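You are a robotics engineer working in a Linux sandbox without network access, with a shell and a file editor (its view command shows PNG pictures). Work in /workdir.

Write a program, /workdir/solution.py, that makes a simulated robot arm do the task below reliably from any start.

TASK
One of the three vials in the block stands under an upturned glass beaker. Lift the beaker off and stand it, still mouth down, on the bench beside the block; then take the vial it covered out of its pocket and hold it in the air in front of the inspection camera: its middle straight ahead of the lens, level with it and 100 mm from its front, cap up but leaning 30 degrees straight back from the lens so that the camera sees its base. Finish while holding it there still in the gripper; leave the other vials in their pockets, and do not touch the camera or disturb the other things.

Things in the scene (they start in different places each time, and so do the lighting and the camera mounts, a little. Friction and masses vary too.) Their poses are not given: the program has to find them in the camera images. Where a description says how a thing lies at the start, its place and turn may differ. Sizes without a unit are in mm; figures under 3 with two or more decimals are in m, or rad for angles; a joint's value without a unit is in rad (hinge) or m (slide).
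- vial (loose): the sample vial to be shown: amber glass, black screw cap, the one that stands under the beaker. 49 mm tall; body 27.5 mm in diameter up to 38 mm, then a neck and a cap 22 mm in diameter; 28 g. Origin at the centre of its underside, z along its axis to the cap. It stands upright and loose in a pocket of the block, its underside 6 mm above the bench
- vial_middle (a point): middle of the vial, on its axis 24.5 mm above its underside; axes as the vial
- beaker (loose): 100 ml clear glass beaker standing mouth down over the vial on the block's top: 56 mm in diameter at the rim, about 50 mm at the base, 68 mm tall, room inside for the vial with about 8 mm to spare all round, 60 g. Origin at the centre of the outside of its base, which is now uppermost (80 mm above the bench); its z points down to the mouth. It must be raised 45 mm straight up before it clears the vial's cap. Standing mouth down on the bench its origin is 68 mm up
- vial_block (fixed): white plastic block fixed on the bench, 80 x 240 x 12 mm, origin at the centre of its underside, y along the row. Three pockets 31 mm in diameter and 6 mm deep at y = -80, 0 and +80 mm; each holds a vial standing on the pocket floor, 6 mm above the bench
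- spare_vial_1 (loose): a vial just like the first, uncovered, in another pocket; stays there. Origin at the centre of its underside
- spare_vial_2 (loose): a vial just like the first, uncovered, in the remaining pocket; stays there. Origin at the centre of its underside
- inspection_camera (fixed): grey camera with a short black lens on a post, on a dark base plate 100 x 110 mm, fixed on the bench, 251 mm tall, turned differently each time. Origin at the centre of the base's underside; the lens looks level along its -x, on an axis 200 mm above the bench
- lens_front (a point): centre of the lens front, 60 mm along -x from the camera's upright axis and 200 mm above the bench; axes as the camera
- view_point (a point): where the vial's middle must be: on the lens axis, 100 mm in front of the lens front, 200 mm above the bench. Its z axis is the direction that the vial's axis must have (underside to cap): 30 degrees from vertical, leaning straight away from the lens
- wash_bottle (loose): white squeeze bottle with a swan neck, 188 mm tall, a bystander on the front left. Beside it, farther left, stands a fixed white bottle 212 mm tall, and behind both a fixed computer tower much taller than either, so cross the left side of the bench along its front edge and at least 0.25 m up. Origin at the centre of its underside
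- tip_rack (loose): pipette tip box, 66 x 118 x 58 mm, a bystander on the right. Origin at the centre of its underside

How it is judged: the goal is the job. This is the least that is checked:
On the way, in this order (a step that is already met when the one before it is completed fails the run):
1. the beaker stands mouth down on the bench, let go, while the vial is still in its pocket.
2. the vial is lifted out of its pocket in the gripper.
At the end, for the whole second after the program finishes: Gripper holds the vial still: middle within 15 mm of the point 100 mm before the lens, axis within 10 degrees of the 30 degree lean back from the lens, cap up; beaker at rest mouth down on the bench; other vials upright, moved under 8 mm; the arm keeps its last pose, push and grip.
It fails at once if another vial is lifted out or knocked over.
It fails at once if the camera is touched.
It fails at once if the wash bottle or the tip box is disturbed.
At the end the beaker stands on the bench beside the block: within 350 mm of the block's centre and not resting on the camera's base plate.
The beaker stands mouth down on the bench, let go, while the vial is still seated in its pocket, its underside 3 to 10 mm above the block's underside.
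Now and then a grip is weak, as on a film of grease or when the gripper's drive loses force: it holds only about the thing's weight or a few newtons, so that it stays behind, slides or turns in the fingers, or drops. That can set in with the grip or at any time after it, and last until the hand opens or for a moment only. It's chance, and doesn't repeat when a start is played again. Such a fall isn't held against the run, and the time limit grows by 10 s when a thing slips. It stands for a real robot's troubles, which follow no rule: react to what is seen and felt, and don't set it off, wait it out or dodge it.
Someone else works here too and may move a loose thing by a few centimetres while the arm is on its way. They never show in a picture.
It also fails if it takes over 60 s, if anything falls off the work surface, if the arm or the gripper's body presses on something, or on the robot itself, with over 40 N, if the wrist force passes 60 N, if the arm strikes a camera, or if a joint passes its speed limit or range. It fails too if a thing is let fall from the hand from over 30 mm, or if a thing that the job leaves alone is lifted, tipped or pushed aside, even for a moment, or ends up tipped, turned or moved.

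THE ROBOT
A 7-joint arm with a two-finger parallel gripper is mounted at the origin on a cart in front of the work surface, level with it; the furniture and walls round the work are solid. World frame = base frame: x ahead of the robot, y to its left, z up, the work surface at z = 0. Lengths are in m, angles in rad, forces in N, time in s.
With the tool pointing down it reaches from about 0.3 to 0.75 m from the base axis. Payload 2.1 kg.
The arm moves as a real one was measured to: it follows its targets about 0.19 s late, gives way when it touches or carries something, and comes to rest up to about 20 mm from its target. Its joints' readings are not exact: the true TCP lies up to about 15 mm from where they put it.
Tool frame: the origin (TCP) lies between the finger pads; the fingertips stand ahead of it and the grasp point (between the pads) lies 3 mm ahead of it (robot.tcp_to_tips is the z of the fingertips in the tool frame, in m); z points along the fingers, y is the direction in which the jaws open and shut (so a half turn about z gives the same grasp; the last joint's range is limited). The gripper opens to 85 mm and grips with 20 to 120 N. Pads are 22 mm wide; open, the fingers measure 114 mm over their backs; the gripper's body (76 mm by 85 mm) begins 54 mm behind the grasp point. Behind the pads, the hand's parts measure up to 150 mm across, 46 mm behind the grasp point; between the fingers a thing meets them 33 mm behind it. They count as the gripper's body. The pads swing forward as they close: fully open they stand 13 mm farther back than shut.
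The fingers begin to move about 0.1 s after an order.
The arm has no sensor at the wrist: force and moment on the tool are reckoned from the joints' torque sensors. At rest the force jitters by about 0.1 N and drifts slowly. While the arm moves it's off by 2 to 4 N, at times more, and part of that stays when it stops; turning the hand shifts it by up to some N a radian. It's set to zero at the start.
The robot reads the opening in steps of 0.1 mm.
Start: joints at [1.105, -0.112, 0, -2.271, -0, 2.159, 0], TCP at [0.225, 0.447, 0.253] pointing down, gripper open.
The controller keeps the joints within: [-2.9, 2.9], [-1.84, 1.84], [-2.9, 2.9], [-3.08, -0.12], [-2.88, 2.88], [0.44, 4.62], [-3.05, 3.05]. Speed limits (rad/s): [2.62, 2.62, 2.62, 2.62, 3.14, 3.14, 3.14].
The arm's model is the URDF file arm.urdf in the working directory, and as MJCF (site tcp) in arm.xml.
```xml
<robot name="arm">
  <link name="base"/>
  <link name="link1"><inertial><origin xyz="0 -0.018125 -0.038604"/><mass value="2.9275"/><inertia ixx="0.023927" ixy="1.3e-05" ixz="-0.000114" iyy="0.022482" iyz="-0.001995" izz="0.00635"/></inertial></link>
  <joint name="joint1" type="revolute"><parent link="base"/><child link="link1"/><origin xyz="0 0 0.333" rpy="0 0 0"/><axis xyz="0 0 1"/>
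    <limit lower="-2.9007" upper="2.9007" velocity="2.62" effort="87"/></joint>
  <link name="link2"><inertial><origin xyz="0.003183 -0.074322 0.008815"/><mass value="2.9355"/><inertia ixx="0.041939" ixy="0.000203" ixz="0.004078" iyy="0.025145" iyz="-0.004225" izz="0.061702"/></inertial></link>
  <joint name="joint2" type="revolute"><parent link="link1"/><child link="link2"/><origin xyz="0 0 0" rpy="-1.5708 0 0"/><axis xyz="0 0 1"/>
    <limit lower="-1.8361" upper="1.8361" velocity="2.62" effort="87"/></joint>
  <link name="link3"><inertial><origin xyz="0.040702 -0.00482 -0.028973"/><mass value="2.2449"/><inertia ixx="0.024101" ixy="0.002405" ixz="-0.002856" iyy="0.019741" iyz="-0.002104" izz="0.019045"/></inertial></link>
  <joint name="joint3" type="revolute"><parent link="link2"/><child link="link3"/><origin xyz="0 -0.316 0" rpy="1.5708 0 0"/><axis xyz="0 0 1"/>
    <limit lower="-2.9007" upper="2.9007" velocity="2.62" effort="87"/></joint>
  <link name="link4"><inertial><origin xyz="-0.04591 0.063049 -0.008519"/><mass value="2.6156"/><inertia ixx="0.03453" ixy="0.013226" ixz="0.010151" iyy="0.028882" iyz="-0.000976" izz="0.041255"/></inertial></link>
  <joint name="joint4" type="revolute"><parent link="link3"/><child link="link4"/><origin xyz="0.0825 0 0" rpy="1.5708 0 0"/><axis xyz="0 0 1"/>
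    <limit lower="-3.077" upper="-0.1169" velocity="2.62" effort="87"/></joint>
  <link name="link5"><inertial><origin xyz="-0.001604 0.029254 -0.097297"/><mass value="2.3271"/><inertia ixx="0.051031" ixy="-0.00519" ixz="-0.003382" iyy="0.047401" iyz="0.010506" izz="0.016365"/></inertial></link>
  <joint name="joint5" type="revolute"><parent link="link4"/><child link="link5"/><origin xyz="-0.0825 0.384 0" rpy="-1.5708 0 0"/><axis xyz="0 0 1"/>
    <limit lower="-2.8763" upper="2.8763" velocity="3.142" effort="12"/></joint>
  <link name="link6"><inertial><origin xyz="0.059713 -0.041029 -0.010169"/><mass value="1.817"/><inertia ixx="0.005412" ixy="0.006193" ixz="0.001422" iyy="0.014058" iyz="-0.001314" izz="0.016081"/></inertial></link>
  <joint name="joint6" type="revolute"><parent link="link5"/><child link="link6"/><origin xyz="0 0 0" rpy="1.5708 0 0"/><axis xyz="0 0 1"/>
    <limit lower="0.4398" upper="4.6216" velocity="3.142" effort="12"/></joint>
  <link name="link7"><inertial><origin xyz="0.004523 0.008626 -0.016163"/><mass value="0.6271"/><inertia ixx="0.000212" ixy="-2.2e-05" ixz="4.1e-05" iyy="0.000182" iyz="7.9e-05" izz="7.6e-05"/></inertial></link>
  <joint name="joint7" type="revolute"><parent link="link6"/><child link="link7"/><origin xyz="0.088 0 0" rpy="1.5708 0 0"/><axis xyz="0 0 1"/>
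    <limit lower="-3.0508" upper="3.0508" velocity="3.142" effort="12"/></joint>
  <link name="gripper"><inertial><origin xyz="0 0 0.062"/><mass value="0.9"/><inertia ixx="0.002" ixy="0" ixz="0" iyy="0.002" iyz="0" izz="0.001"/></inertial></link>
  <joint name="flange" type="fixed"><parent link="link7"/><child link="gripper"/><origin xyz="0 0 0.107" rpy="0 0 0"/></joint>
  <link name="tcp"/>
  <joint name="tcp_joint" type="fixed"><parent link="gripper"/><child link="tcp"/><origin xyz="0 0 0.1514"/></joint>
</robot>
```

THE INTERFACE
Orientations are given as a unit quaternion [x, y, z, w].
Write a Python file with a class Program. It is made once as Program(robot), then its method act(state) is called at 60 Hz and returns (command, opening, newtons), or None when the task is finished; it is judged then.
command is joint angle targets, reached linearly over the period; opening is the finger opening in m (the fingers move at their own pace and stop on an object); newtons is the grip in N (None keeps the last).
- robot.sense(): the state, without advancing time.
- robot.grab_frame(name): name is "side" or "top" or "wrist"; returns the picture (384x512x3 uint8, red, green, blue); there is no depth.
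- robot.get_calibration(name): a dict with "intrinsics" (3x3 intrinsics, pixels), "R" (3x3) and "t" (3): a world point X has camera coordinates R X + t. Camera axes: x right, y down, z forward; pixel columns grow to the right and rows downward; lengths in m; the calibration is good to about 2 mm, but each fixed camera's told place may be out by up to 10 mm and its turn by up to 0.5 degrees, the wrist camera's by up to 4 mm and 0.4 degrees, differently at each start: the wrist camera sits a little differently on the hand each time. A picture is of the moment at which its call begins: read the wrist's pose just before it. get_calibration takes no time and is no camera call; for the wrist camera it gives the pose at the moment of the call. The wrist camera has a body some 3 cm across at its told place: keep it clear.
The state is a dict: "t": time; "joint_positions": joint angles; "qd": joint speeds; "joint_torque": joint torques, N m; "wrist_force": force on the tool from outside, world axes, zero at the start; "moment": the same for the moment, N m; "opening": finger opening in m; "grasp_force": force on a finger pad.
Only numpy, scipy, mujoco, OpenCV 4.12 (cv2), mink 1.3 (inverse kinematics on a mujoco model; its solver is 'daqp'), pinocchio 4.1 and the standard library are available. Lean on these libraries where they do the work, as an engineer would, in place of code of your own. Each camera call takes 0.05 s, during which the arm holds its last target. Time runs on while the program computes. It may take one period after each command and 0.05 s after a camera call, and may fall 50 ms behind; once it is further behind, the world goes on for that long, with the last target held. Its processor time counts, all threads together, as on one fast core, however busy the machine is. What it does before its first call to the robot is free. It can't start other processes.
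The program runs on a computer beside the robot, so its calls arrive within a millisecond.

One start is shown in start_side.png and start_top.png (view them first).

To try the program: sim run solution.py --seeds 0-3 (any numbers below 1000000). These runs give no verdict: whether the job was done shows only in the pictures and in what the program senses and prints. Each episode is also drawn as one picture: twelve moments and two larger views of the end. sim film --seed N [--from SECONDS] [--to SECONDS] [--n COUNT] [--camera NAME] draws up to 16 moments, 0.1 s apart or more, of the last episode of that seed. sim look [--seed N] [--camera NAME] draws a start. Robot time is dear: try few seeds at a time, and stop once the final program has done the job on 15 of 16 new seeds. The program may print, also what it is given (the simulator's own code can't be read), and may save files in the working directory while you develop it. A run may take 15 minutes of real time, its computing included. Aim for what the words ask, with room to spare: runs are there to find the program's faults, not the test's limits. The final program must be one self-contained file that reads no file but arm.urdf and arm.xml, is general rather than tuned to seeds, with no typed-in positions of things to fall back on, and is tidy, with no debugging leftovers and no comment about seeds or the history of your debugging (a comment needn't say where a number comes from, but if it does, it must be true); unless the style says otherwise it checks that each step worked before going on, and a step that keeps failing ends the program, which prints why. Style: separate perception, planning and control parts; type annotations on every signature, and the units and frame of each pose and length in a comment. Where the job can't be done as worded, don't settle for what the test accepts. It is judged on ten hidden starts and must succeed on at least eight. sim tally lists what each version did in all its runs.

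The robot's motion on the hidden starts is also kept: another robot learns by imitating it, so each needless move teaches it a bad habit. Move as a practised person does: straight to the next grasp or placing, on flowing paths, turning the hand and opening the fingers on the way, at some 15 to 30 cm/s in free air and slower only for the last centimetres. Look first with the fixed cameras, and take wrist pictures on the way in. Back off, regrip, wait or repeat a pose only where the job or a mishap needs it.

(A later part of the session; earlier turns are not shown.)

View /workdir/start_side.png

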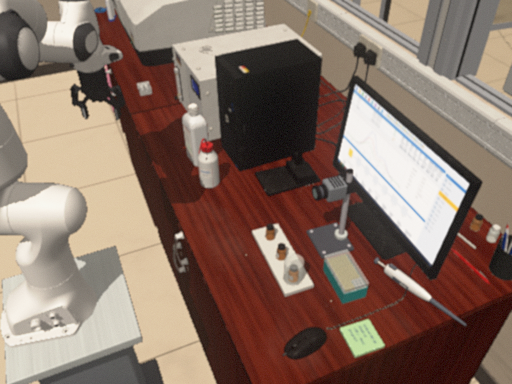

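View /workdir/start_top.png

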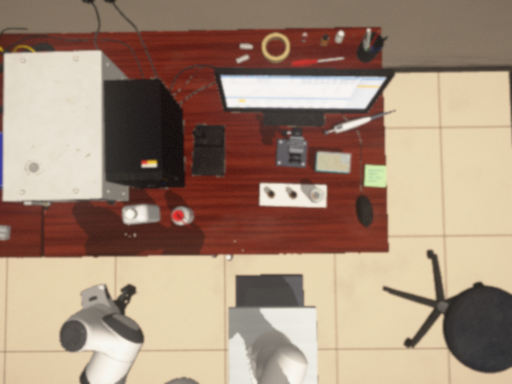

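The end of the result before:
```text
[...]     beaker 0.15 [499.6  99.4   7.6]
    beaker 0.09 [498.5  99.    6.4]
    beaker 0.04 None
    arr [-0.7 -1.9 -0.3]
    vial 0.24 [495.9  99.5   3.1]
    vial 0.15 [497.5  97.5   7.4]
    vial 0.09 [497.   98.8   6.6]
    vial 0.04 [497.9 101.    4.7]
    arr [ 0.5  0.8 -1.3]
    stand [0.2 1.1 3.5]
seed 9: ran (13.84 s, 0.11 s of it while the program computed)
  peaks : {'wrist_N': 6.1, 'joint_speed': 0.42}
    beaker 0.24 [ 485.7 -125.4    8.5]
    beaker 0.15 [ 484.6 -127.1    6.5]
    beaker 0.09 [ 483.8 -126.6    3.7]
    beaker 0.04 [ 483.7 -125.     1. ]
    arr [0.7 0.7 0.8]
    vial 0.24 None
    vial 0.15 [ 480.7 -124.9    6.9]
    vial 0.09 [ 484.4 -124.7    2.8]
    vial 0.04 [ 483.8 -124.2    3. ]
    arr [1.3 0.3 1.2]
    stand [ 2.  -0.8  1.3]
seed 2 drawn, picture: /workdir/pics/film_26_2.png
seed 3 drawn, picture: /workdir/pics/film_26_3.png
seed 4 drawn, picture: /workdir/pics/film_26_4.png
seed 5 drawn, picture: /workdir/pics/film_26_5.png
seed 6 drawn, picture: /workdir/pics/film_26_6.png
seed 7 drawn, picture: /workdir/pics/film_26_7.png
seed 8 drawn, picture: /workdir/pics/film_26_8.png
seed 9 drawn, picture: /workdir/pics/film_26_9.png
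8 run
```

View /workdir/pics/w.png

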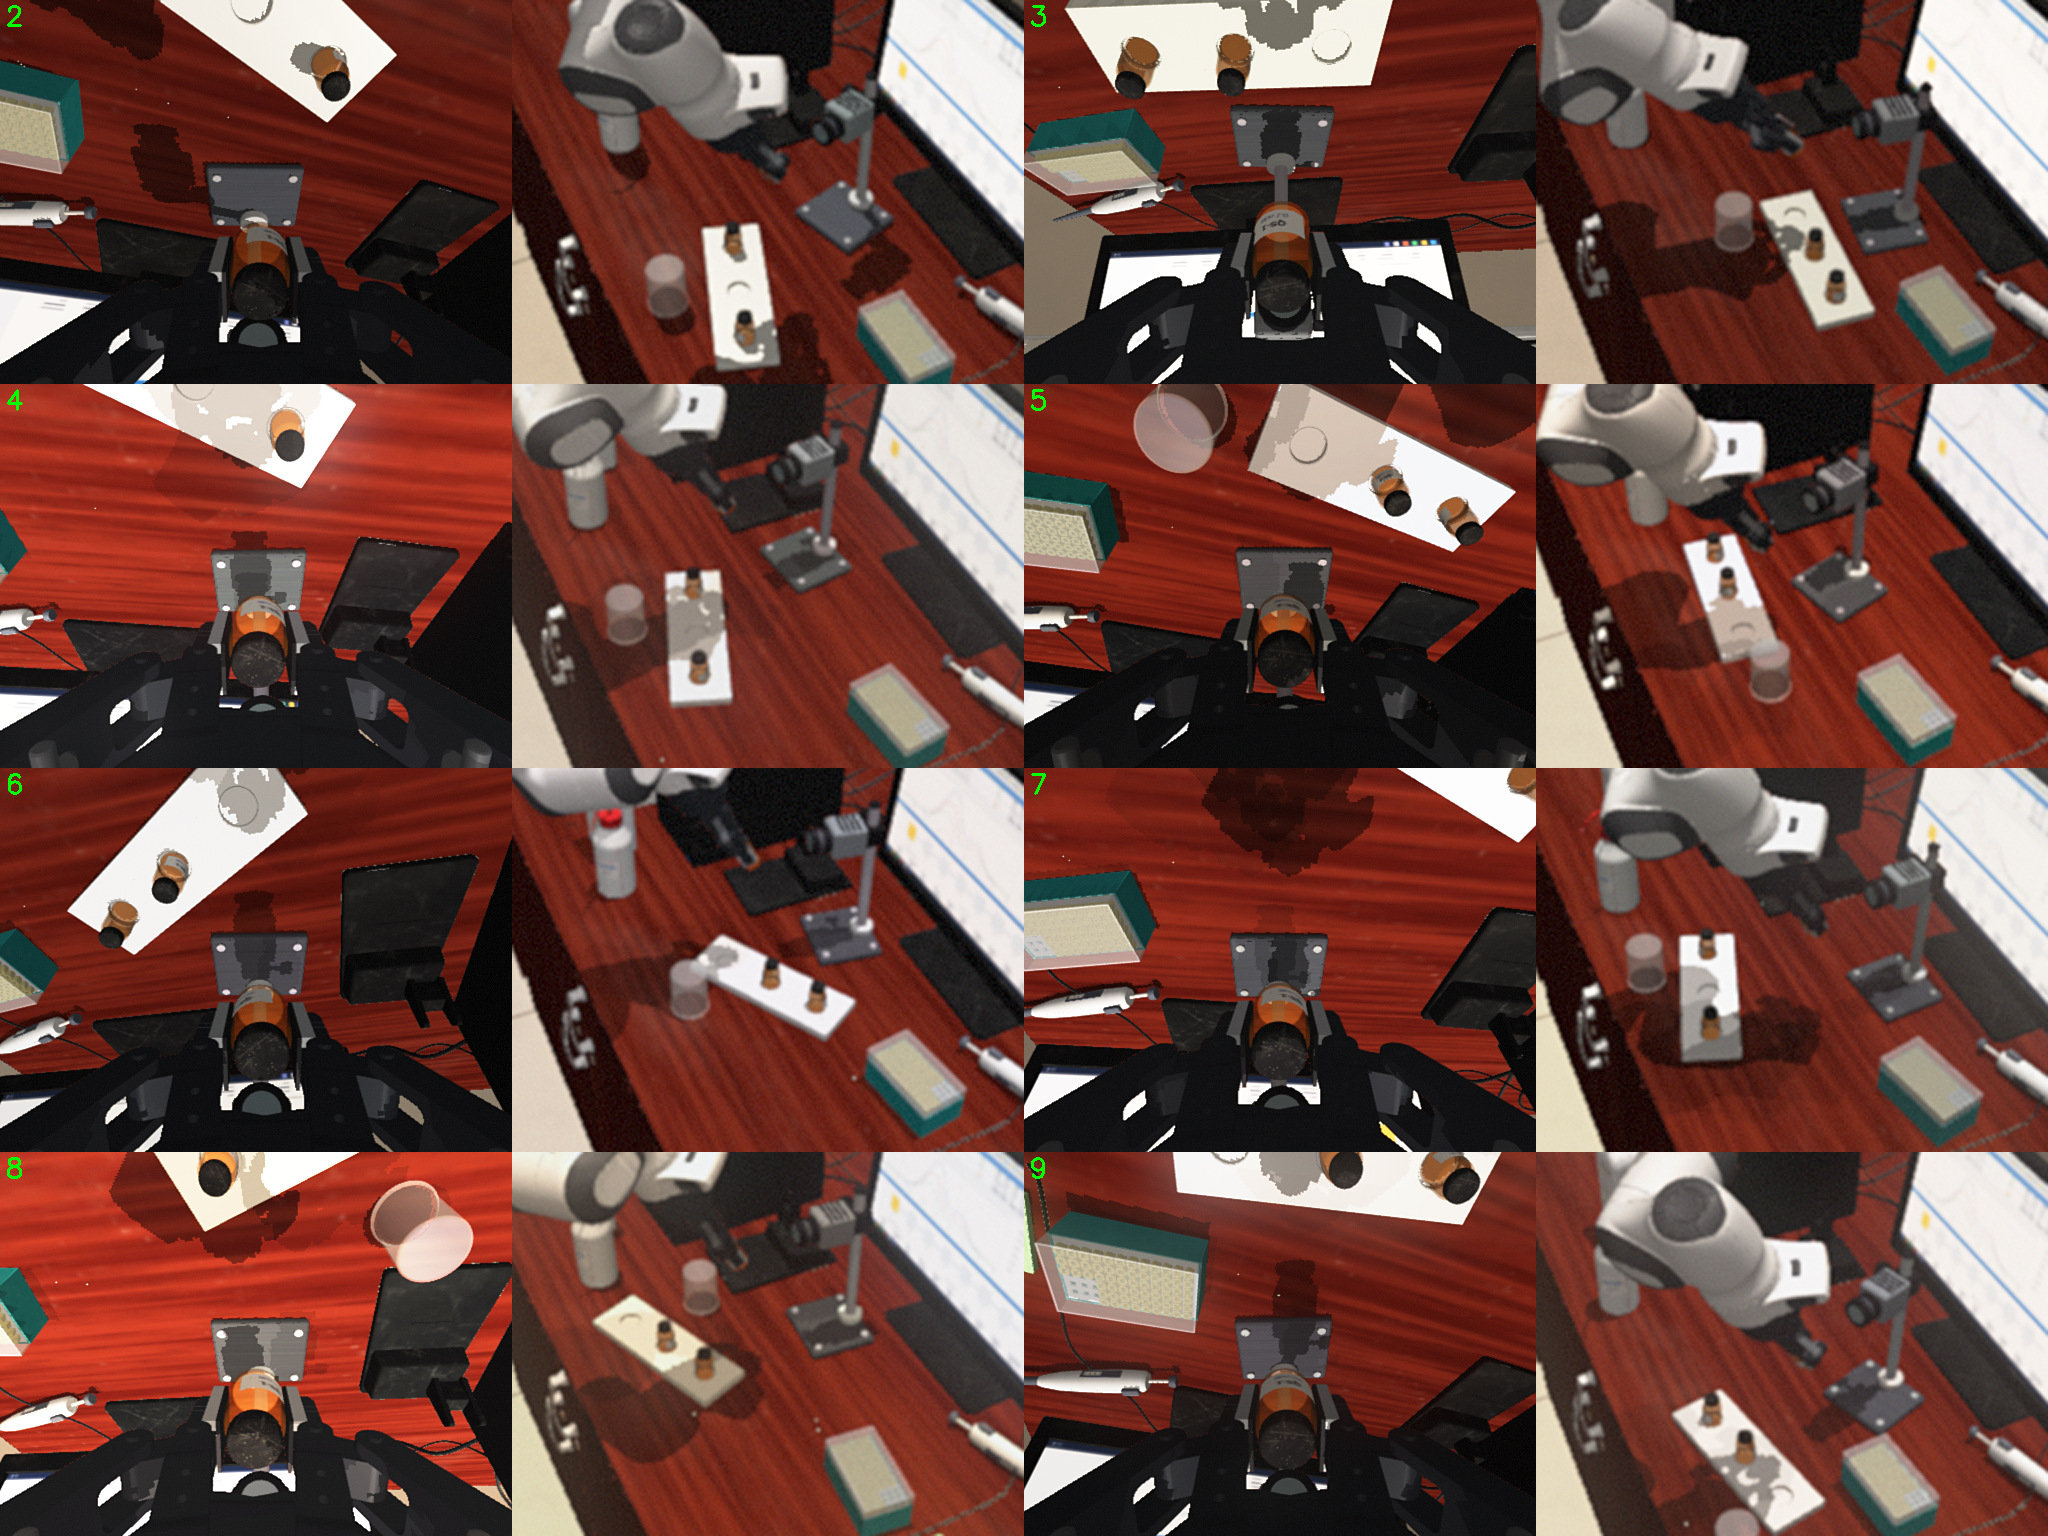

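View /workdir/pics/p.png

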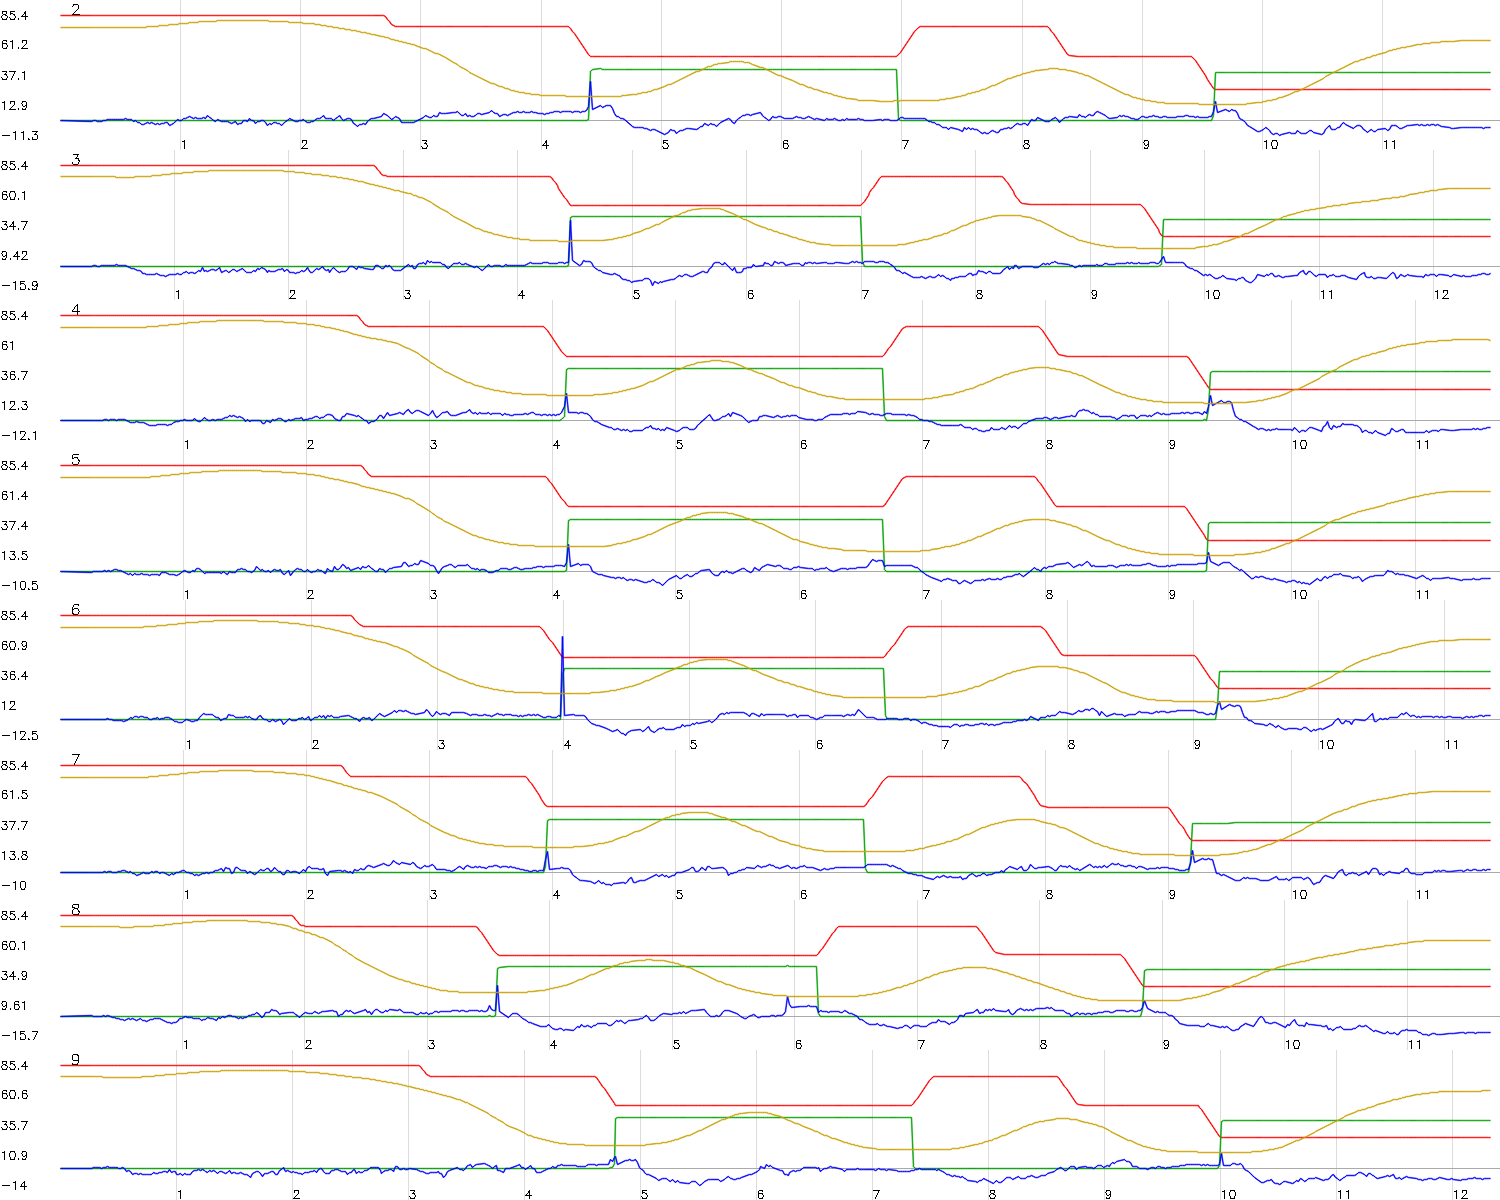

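```bash
cd /workdir; python - <<'E'
s=open('src/b_see.py').read()
s=s.replace('''    def moved(self, shift: Pose) -> View:''','''    @cached_property
    def edges(self) -> tuple[Array, Array]:
        """Blurred and sharp maps of edge direction: cosine and sine of twice the normal's angle, 0 off edges."""
        image = cv2.GaussianBlur(cv2.transform(self.image, np.array([[0.3, 0.0, 0.0], [0.0, 0.8, 0.4]])), (3, 3), 0.6)
        gx, gy = cv2.Sobel(image, -1, 1, 0, scale=0.125), cv2.Sobel(image, -1, 0, 1, scale=0.125)
        xx, xy, yy = (product[..., 0] + product[..., 1] for product in (gx * gx, gx * gy, gy * gy))
        strength = np.sqrt(xx + yy)
        weight = self.visible / ((strength + 1.0) * (strength + 4.0))
        sharp = cv2.merge([(xx - yy) * weight, 2 * xy * weight])
        return 2.0 * cv2.GaussianBlur(sharp, (0, 0), 2.0), sharp

    def moved(self, shift: Pose) -> View:''')
s=s.replace('''def mount_error(''','''def hide_gripper(view: View, tool: Pose, opening: float) -> None:
    """Mark what the gripper covers in a wrist picture, given the TCP's pose (m, world) and the opening (m)."""
    half = opening / 2
    tip = 0.009 + 0.013 * np.sqrt(max(1.0 - opening / 0.085, 0.0))
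    parts = [[[x, y, -0.066] for x in (-0.015, 0.04) for y in (-0.06, 0.06)]]
    for side in (-1, 1):
        pad = [(half, tip), (half + 0.010, tip), (half, tip - 0.04), (half + 0.022, tip - 0.035)]
        linkage = [(half + 0.002, tip - 0.035), (half + 0.022, tip - 0.035), (0.08, -0.05), (0.08, -0.09), (0.015, -0.09)]
        parts += [[[x, side * y, z] for x in (-depth, depth) for y, z in part]
                  for part, depth in ((pad, 0.012), (linkage, 0.016))]
    for part in parts:
        corners = np.rint(view.project(tool.apply(np.array(part)))).astype(np.int32)
        cv2.fillConvexPoly(view.visible, cv2.convexHull(corners), 0.0)


def mount_error(''')
s+='''def find_clutter(free: Array, block: Pose, stand: Pose, bottle: Array) -> Array:
    """Bench map of the distance (m) to the bystanders other than the block, stand and bottle (m, world)."""
    points = np.dstack([cell_centres(np.dstack(np.indices(MAP_SHAPE))), np.zeros(MAP_SHAPE)])
    clear = (free > 0) | (np.linalg.norm(points - bottle, axis=2) < 0.06)
    for pose, size in ((block, BLOCK_SIZE), (stand, PLATE_SIZE)):
        clear |= (np.abs(pose.inverse().apply(points)) < size / 2 + 0.015).all(axis=2)
    front_edge = np.argmax((free > 0).mean(axis=1) > 0.5)
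    clear[:front_edge + 3] = True
    return CELL * cv2.distanceTransform(clear.astype(np.uint8), cv2.DIST_L2, 5)


'''
open('src/b_see.py','w').write(s)
s=open('src/f_task.py').read();open('src/f_task.py','w').write(s[s.index('class Program'):])
E
cat > src/c_things.py <<'E'
def amber(rgb: Array) -> Array:
    """From 0 to 1, how much colours look like the vial's glass."""
    red, green, blue = np.moveaxis(rgb, -1, 0)
    return np.clip(10 * ((green - blue) / (red + 25) - 0.13), 0, 1) * (red > 1.25 * green)


def black(rgb: Array) -> Array:
    """From 0 to 1, how much colours look like the vial's cap."""
    return np.clip((110 - rgb[..., 0]) / 40, 0, 1) * np.clip((15 - redness(rgb)) / 15, 0, 1)


def milky(rgb: Array) -> Array:
    """From 0 to 1, how much colours look like the wood seen through the beaker."""
    red, green, blue = np.moveaxis(rgb, -1, 0)
    return np.clip(8 * (blue / (red + 10) - 0.42), 0, 1) * np.clip((red - 1.1 * green - 5) / 10, 0, 1) * (green > 55)


def ring(height: float, radius: float, first: float, last: float, count: int) -> Array:
    """Points (m) and tangents on an arc about z, from a first to a last angle (rad), in a thing's own frame."""
    turn = first + (last - first) * (np.arange(count) + 0.5) / count
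    c, s = np.cos(turn), np.sin(turn)
    return np.c_[radius * c, radius * s, np.full(count, height), -s, c, np.zeros(count)]


def flanks(low: float, high: float, radius: float, count: int) -> Array:
    """Points (m) and tangents on both flanks of a cylinder about z, in a thing's own frame."""
    return np.array([[x, 0, z, 0, 0, 1] for x in (-radius, radius) for z in np.linspace(low, high, count)])


@dataclass(frozen=True, eq=False)
class Thing:
    """A round thing to be handled. Lengths in m; its own frame is at its middle, z to its top, y from the eye."""

    name: str
    height: float
    radius: float  # at its widest
    width: float  # the opening read when the pads hold it
    hold: float  # from its middle up its axis to the TCP
    opening: float  # of the fingers on the way to it and from it
    outline: Array  # points and tangents of the edges that it shows, own frame
    patches: tuple[tuple[Callable[[Array], Array], Array], ...]  # colours and points that show them, telltale first


VIAL = Thing("vial", 0.049, 0.01375, 0.0255, 0.008, 0.052,
             np.vstack([ring(-0.0235, 0.0135, -np.pi, 0, 14), flanks(-0.019, 0.008, 0.01375, 5),
                        ring(0.0145, 0.011, -np.pi, 0, 10), ring(0.024, 0.011, 0, np.pi, 10)]),
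             ((amber, flanks(-0.018, 0.002, 0.006, 3)[:, :3]), (black, flanks(0.019, 0.022, 0.005, 2)[:, :3])))
BEAKER = Thing("beaker", 0.068, 0.028, 0.051, 0.014, 0.076,
               np.vstack([ring(-0.033, 0.028, -np.pi, np.pi, 24), flanks(-0.02, 0.02, 0.0255, 3),
                          ring(0.033, 0.0245, -np.pi, np.pi, 20)]),
               ((milky, flanks(0.015, 0.033, 0.008, 2)[:, :3]),))


def likeness(view: View, thing: Thing, middles: Array, axes: Array, sharp: bool) -> Array:
    """How well the picture shows the thing at each of many placements (m, world): 0 is chance, about 1 perfect."""
    sight = middles - view.camera.p
    x = unit(np.cross(axes, sight)) * np.sign(np.sum(axes * sight, axis=1, keepdims=True))
    frames = np.stack([x, np.cross(axes, x), axes], axis=1)
    points = thing.outline[:, :3]
    pixels = view.project(middles[:, None] + points @ frames)
    tangents = view.project(middles[:, None] + (points + 1e-3 * thing.outline[:, 3:]) @ frames) - pixels
    u, v = tangents[..., 0], tangents[..., 1]
    edges = sample(view.edges[sharp], pixels)
    score = np.mean((edges[..., 0] * (v * v - u * u) - edges[..., 1] * 2 * u * v) / (u * u + v * v + 1e-9), axis=1)
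    for colour, points in thing.patches:
        pixels = view.project(middles[:, None] + points @ frames)
        score += 0.15 * np.mean(colour(sample(view.image, pixels)) * sample(view.visible, pixels), axis=1)
    return score


def best_fit(views: Sequence[View], thing: Thing, family: Callable[[Array], tuple[Array, Array]], trials: Array,
             spread: Array) -> tuple[Placement, float]:
    """The placement (m, world) that the views support best, and its likeness.

    family turns rows of parameters into middles and axes; the search starts from the rows of trials,
    which are about spread apart, and closes in on the best of them.
    """
    random = np.random.default_rng(0)
    for scale in (0.8, 0.5, 0.3, 0.15, 0.0):
        middles, axes = family(trials)
        scores = np.mean([likeness(view, thing, middles, axes, scale < 0.6) for view in views], axis=0)
        best = np.argsort(-scores)[:10]
        trials = np.vstack([trials[best], np.repeat(trials[best], 14, axis=0)
                            + scale * spread * random.standard_normal((14 * len(best), len(spread)))])
    return Placement(middles[best[0]], axes[best[0]]), float(scores[best[0]])


def grid(*values: Sequence[float] | Array) -> Array:
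    """Every combination of the values, one to a row."""
    return np.stack(np.meshgrid(*values), axis=-1).reshape(-1, len(values)).astype(float)


def fit_shifted(view: View, thing: Thing, guess: Placement, reach: float) -> tuple[Placement, float]:
    """Find a thing that may have been shifted on the level by up to reach (m) from guess (m, world)."""
    def family(shifts: Array) -> tuple[Array, Array]:
        return guess.middle + np.c_[shifts, np.zeros(len(shifts))], np.tile(guess.axis, (len(shifts), 1))

    steps = np.arange(-reach, reach + 1e-4, 0.003)
    return best_fit([view], thing, family, grid(steps, steps), np.full(2, 0.002))


def fit_held(view: View, thing: Thing, tool: Pose, held: Placement, widely: bool) -> tuple[Placement, float]:
    """Find a thing (m, tool frame) that may have slid or turned between the pads since it was at held."""
    def family(values: Array) -> tuple[Array, Array]:
        turns = Rotation.from_rotvec(np.outer(values[:, 2], [0, 1, 0])).as_matrix()
        slides = np.c_[values[:, 0], np.zeros(len(values)), values[:, 1]]
        return tool.apply(turns @ (held.middle + slides - pivot) + pivot), turns @ held.axis @ tool.R.T

    pivot = np.array([0.0, 0.0, 0.008])
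    trials = (grid([-0.004, 0, 0.004], np.arange(-0.009, 0.04, 0.003), np.radians(np.arange(-36, 37, 6))) if widely
              else grid([-0.002, 0, 0.002], [-0.003, 0, 0.003, 0.006], np.radians([-3, 0, 3])))
    found, score = best_fit([view], thing, family, trials, np.array([0.0015, 0.002, 0.05]))
    return found.moved(tool.inverse()), score


def fit_fallen(views: Sequence[View], thing: Thing, near: Array, block: Pose) -> tuple[Placement, float]:
    """Find a thing at rest in any attitude near a point, on the bench or on the block (m, world)."""
    ends = np.vstack([ring(side * thing.height / 2, thing.radius, -np.pi, np.pi, 12)[:, :3] for side in (-1, 1)])

    def family(values: Array) -> tuple[Array, Array]:
        turns = Rotation.from_rotvec(np.c_[values[:, 2:], np.zeros(len(values))]).as_matrix()
        middles = np.c_[values[:, :2], np.full(len(values), block.p[2])]
        points = block.inverse().apply(middles[:, None] + ends @ np.swapaxes(turns, 1, 2))
        ground = BLOCK_SIZE[2] * (np.abs(points[..., :2]) < BLOCK_SIZE[:2] / 2).all(axis=2)
        return middles + np.outer((ground - points[..., 2]).max(axis=1), UP), turns[:, :, 2]

    steps = np.linspace(-0.8, 0.8, 9) * thing.radius
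    spots = near[:2] + grid(steps, steps)
    lying = np.pi / 2 * ring(0.0, 1.0, -np.pi, np.pi, 24)[:, :2]
    fits = [best_fit(views, thing, family, np.array([[*spot, *lean] for spot in spots for lean in leans]),
                     np.array([0.003, 0.003, 0.1, 0.1])) for leans in ([[0.0, 0.0], *(0.17 * lying[::3])], lying)]
    return max(fits, key=lambda fit: fit[1])


def telltale_spots(view: View, thing: Thing, height: float) -> list[Array]:
    """Points (m, world) at a height (m) where the picture has patches of the thing's colour, the best first."""
    size = round(thing.radius / CELL)
    strength = cv2.GaussianBlur(thing.patches[0][0](view.bench_map(height)), (0, 0), 0.6 * size)
    peaks = np.argwhere((strength > 0.06) & (strength == cv2.dilate(strength, np.ones((2 * size + 1,) * 2))))
    return [np.r_[cell_centres(peak), height] for peak in peaks[np.argsort(-strength[tuple(peaks.T)])]]


E
cat src/*.py > solution.py
cat > dev/t2.py <<'E'
from show import *
import time
cv2.setNumThreads(1);np.set_printoptions(suppress=True,linewidth=200,precision=1)
def draw(v,th,at,im=None):
    if im is None: im=v.image.astype('u1').copy();im[v.visible==0,2]=120
    s=at.middle-v.camera.p;x=unit(np.cross(at.axis,s))*np.sign(at.axis@s)
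    for p in v.project(at.middle+th.outline[:,:3]@np.array([x,np.cross(at.axis,x),at.axis])): cv2.circle(im,tuple(np.rint(p).astype(int)),0,(0,255,0),-1)
    return im
def views(fr):
    n,st,c,im=fr[0];mt=mount_error(make_view(c,im),kin.forward(st['joint_positions']),st['opening'])
    for n,st,c,im in fr[3:]:
        if n=='wrist':
            T=kin.forward(st['joint_positions']);v=make_view(c,im).moved(Pose(T.R@mt,np.eye(3)));hide_gripper(v,T,st['opening']);yield st,T,v
if __name__=='__main__':
  o=[]
  for s in range(1,10):
    log,fr=load(s);top=make_view(*fr[1][2:]);b=find_block(top);k=find_covered_pocket(top,b);held=None;first=True;R={BEAKER:[],VIAL:[]};S=[];tm=[];th=BEAKER
    for st,T,v in views(fr):
        if st['grasp_force']<5:
            if held: th=VIAL
            held=None;b=fit_box([v],b,BLOCK_SIZE,50,(30,10,4,2) if first else(8,4,2),.02) or b;first=False
            g=Placement(b.apply(POCKET_FLOORS[k])+UP*(.04 if th is BEAKER else .0245),UP);at,sc=fit_shifted(v,th,g,.009);S.append('%s %.2f'%((at.middle-g.middle)[:2]*1e3,sc));last=draw(v,th,at)
        else:
            if held is None: held=at.moved(T.inverse());o.append(last[150:350,180:340])
            r=[]
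            for w in(0,1):
                t0=time.process_time();h,sc=fit_held(v,th,T,held,w);tm.append(time.process_time()-t0);r+=[*(h.middle-held.middle)[[0,2]]*1e3,np.degrees(np.cross(held.axis,h.axis)[1]),sc*100]
            R[th].append(r)
            if len(R[th]) in(4,9): o.append(draw(v,th,h.moved(T))[150:350,180:340])
    print(s,' | '.join(S),np.reshape(tm,(-1,2)).mean(0)*1e3)
    for th in R: print('   ',th.name,np.min(R[th],0),np.max(R[th],0))
  sheet([cv2.resize(i,None,fx=2,fy=2,interpolation=0) for i in o[:24]],'pics/w.png',6)
E
OMP_NUM_THREADS=1 python dev/t2.py
```

View /workdir/pics/w.png

```text
Traceback (most recent call last):
  File "/workdir/dev/t2.py", line 27, in <module>
    t0=time.process_time();h,sc=fit_held(v,th,T,held,w);tm.append(time.process_time()-t0);r+=[*(h.middle-held.middle)[[0,2]]*1e3,np.degrees(np.cross(held.axis,h.axis)[1]),sc*100]
                                ~~~~~~~~^^^^^^^^^^^^^^^
  File "/workdir/solution.py", line 466, in fit_held
    found, score = best_fit([view], thing, family, trials, np.array([0.0015, 0.002, 0.05]))
                   ~~~~~~~~^^^^^^^^^^^^^^^^^^^^^^^^^^^^^^^^^^^^^^^^^^^^^^^^^^^^^^^^^^^^^^^^
  File "/workdir/solution.py", line 434, in best_fit
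    middles, axes = family(trials)
                    ~~~~~~^^^^^^^^
  File "/workdir/solution.py", line 461, in family
    return tool.apply(turns @ (held.middle + slides - pivot) + pivot), turns @ held.axis @ tool.R.T
                      ~~~~~~^~~~~~~~~~~~~~~~~~~~~~~~~~~~~~~~
ValueError: matmul: Input operand 1 has a mismatch in its core dimension 0, with gufunc signature (n?,k),(k,m?)->(n?,m?) (size 36 is different from 3)
```

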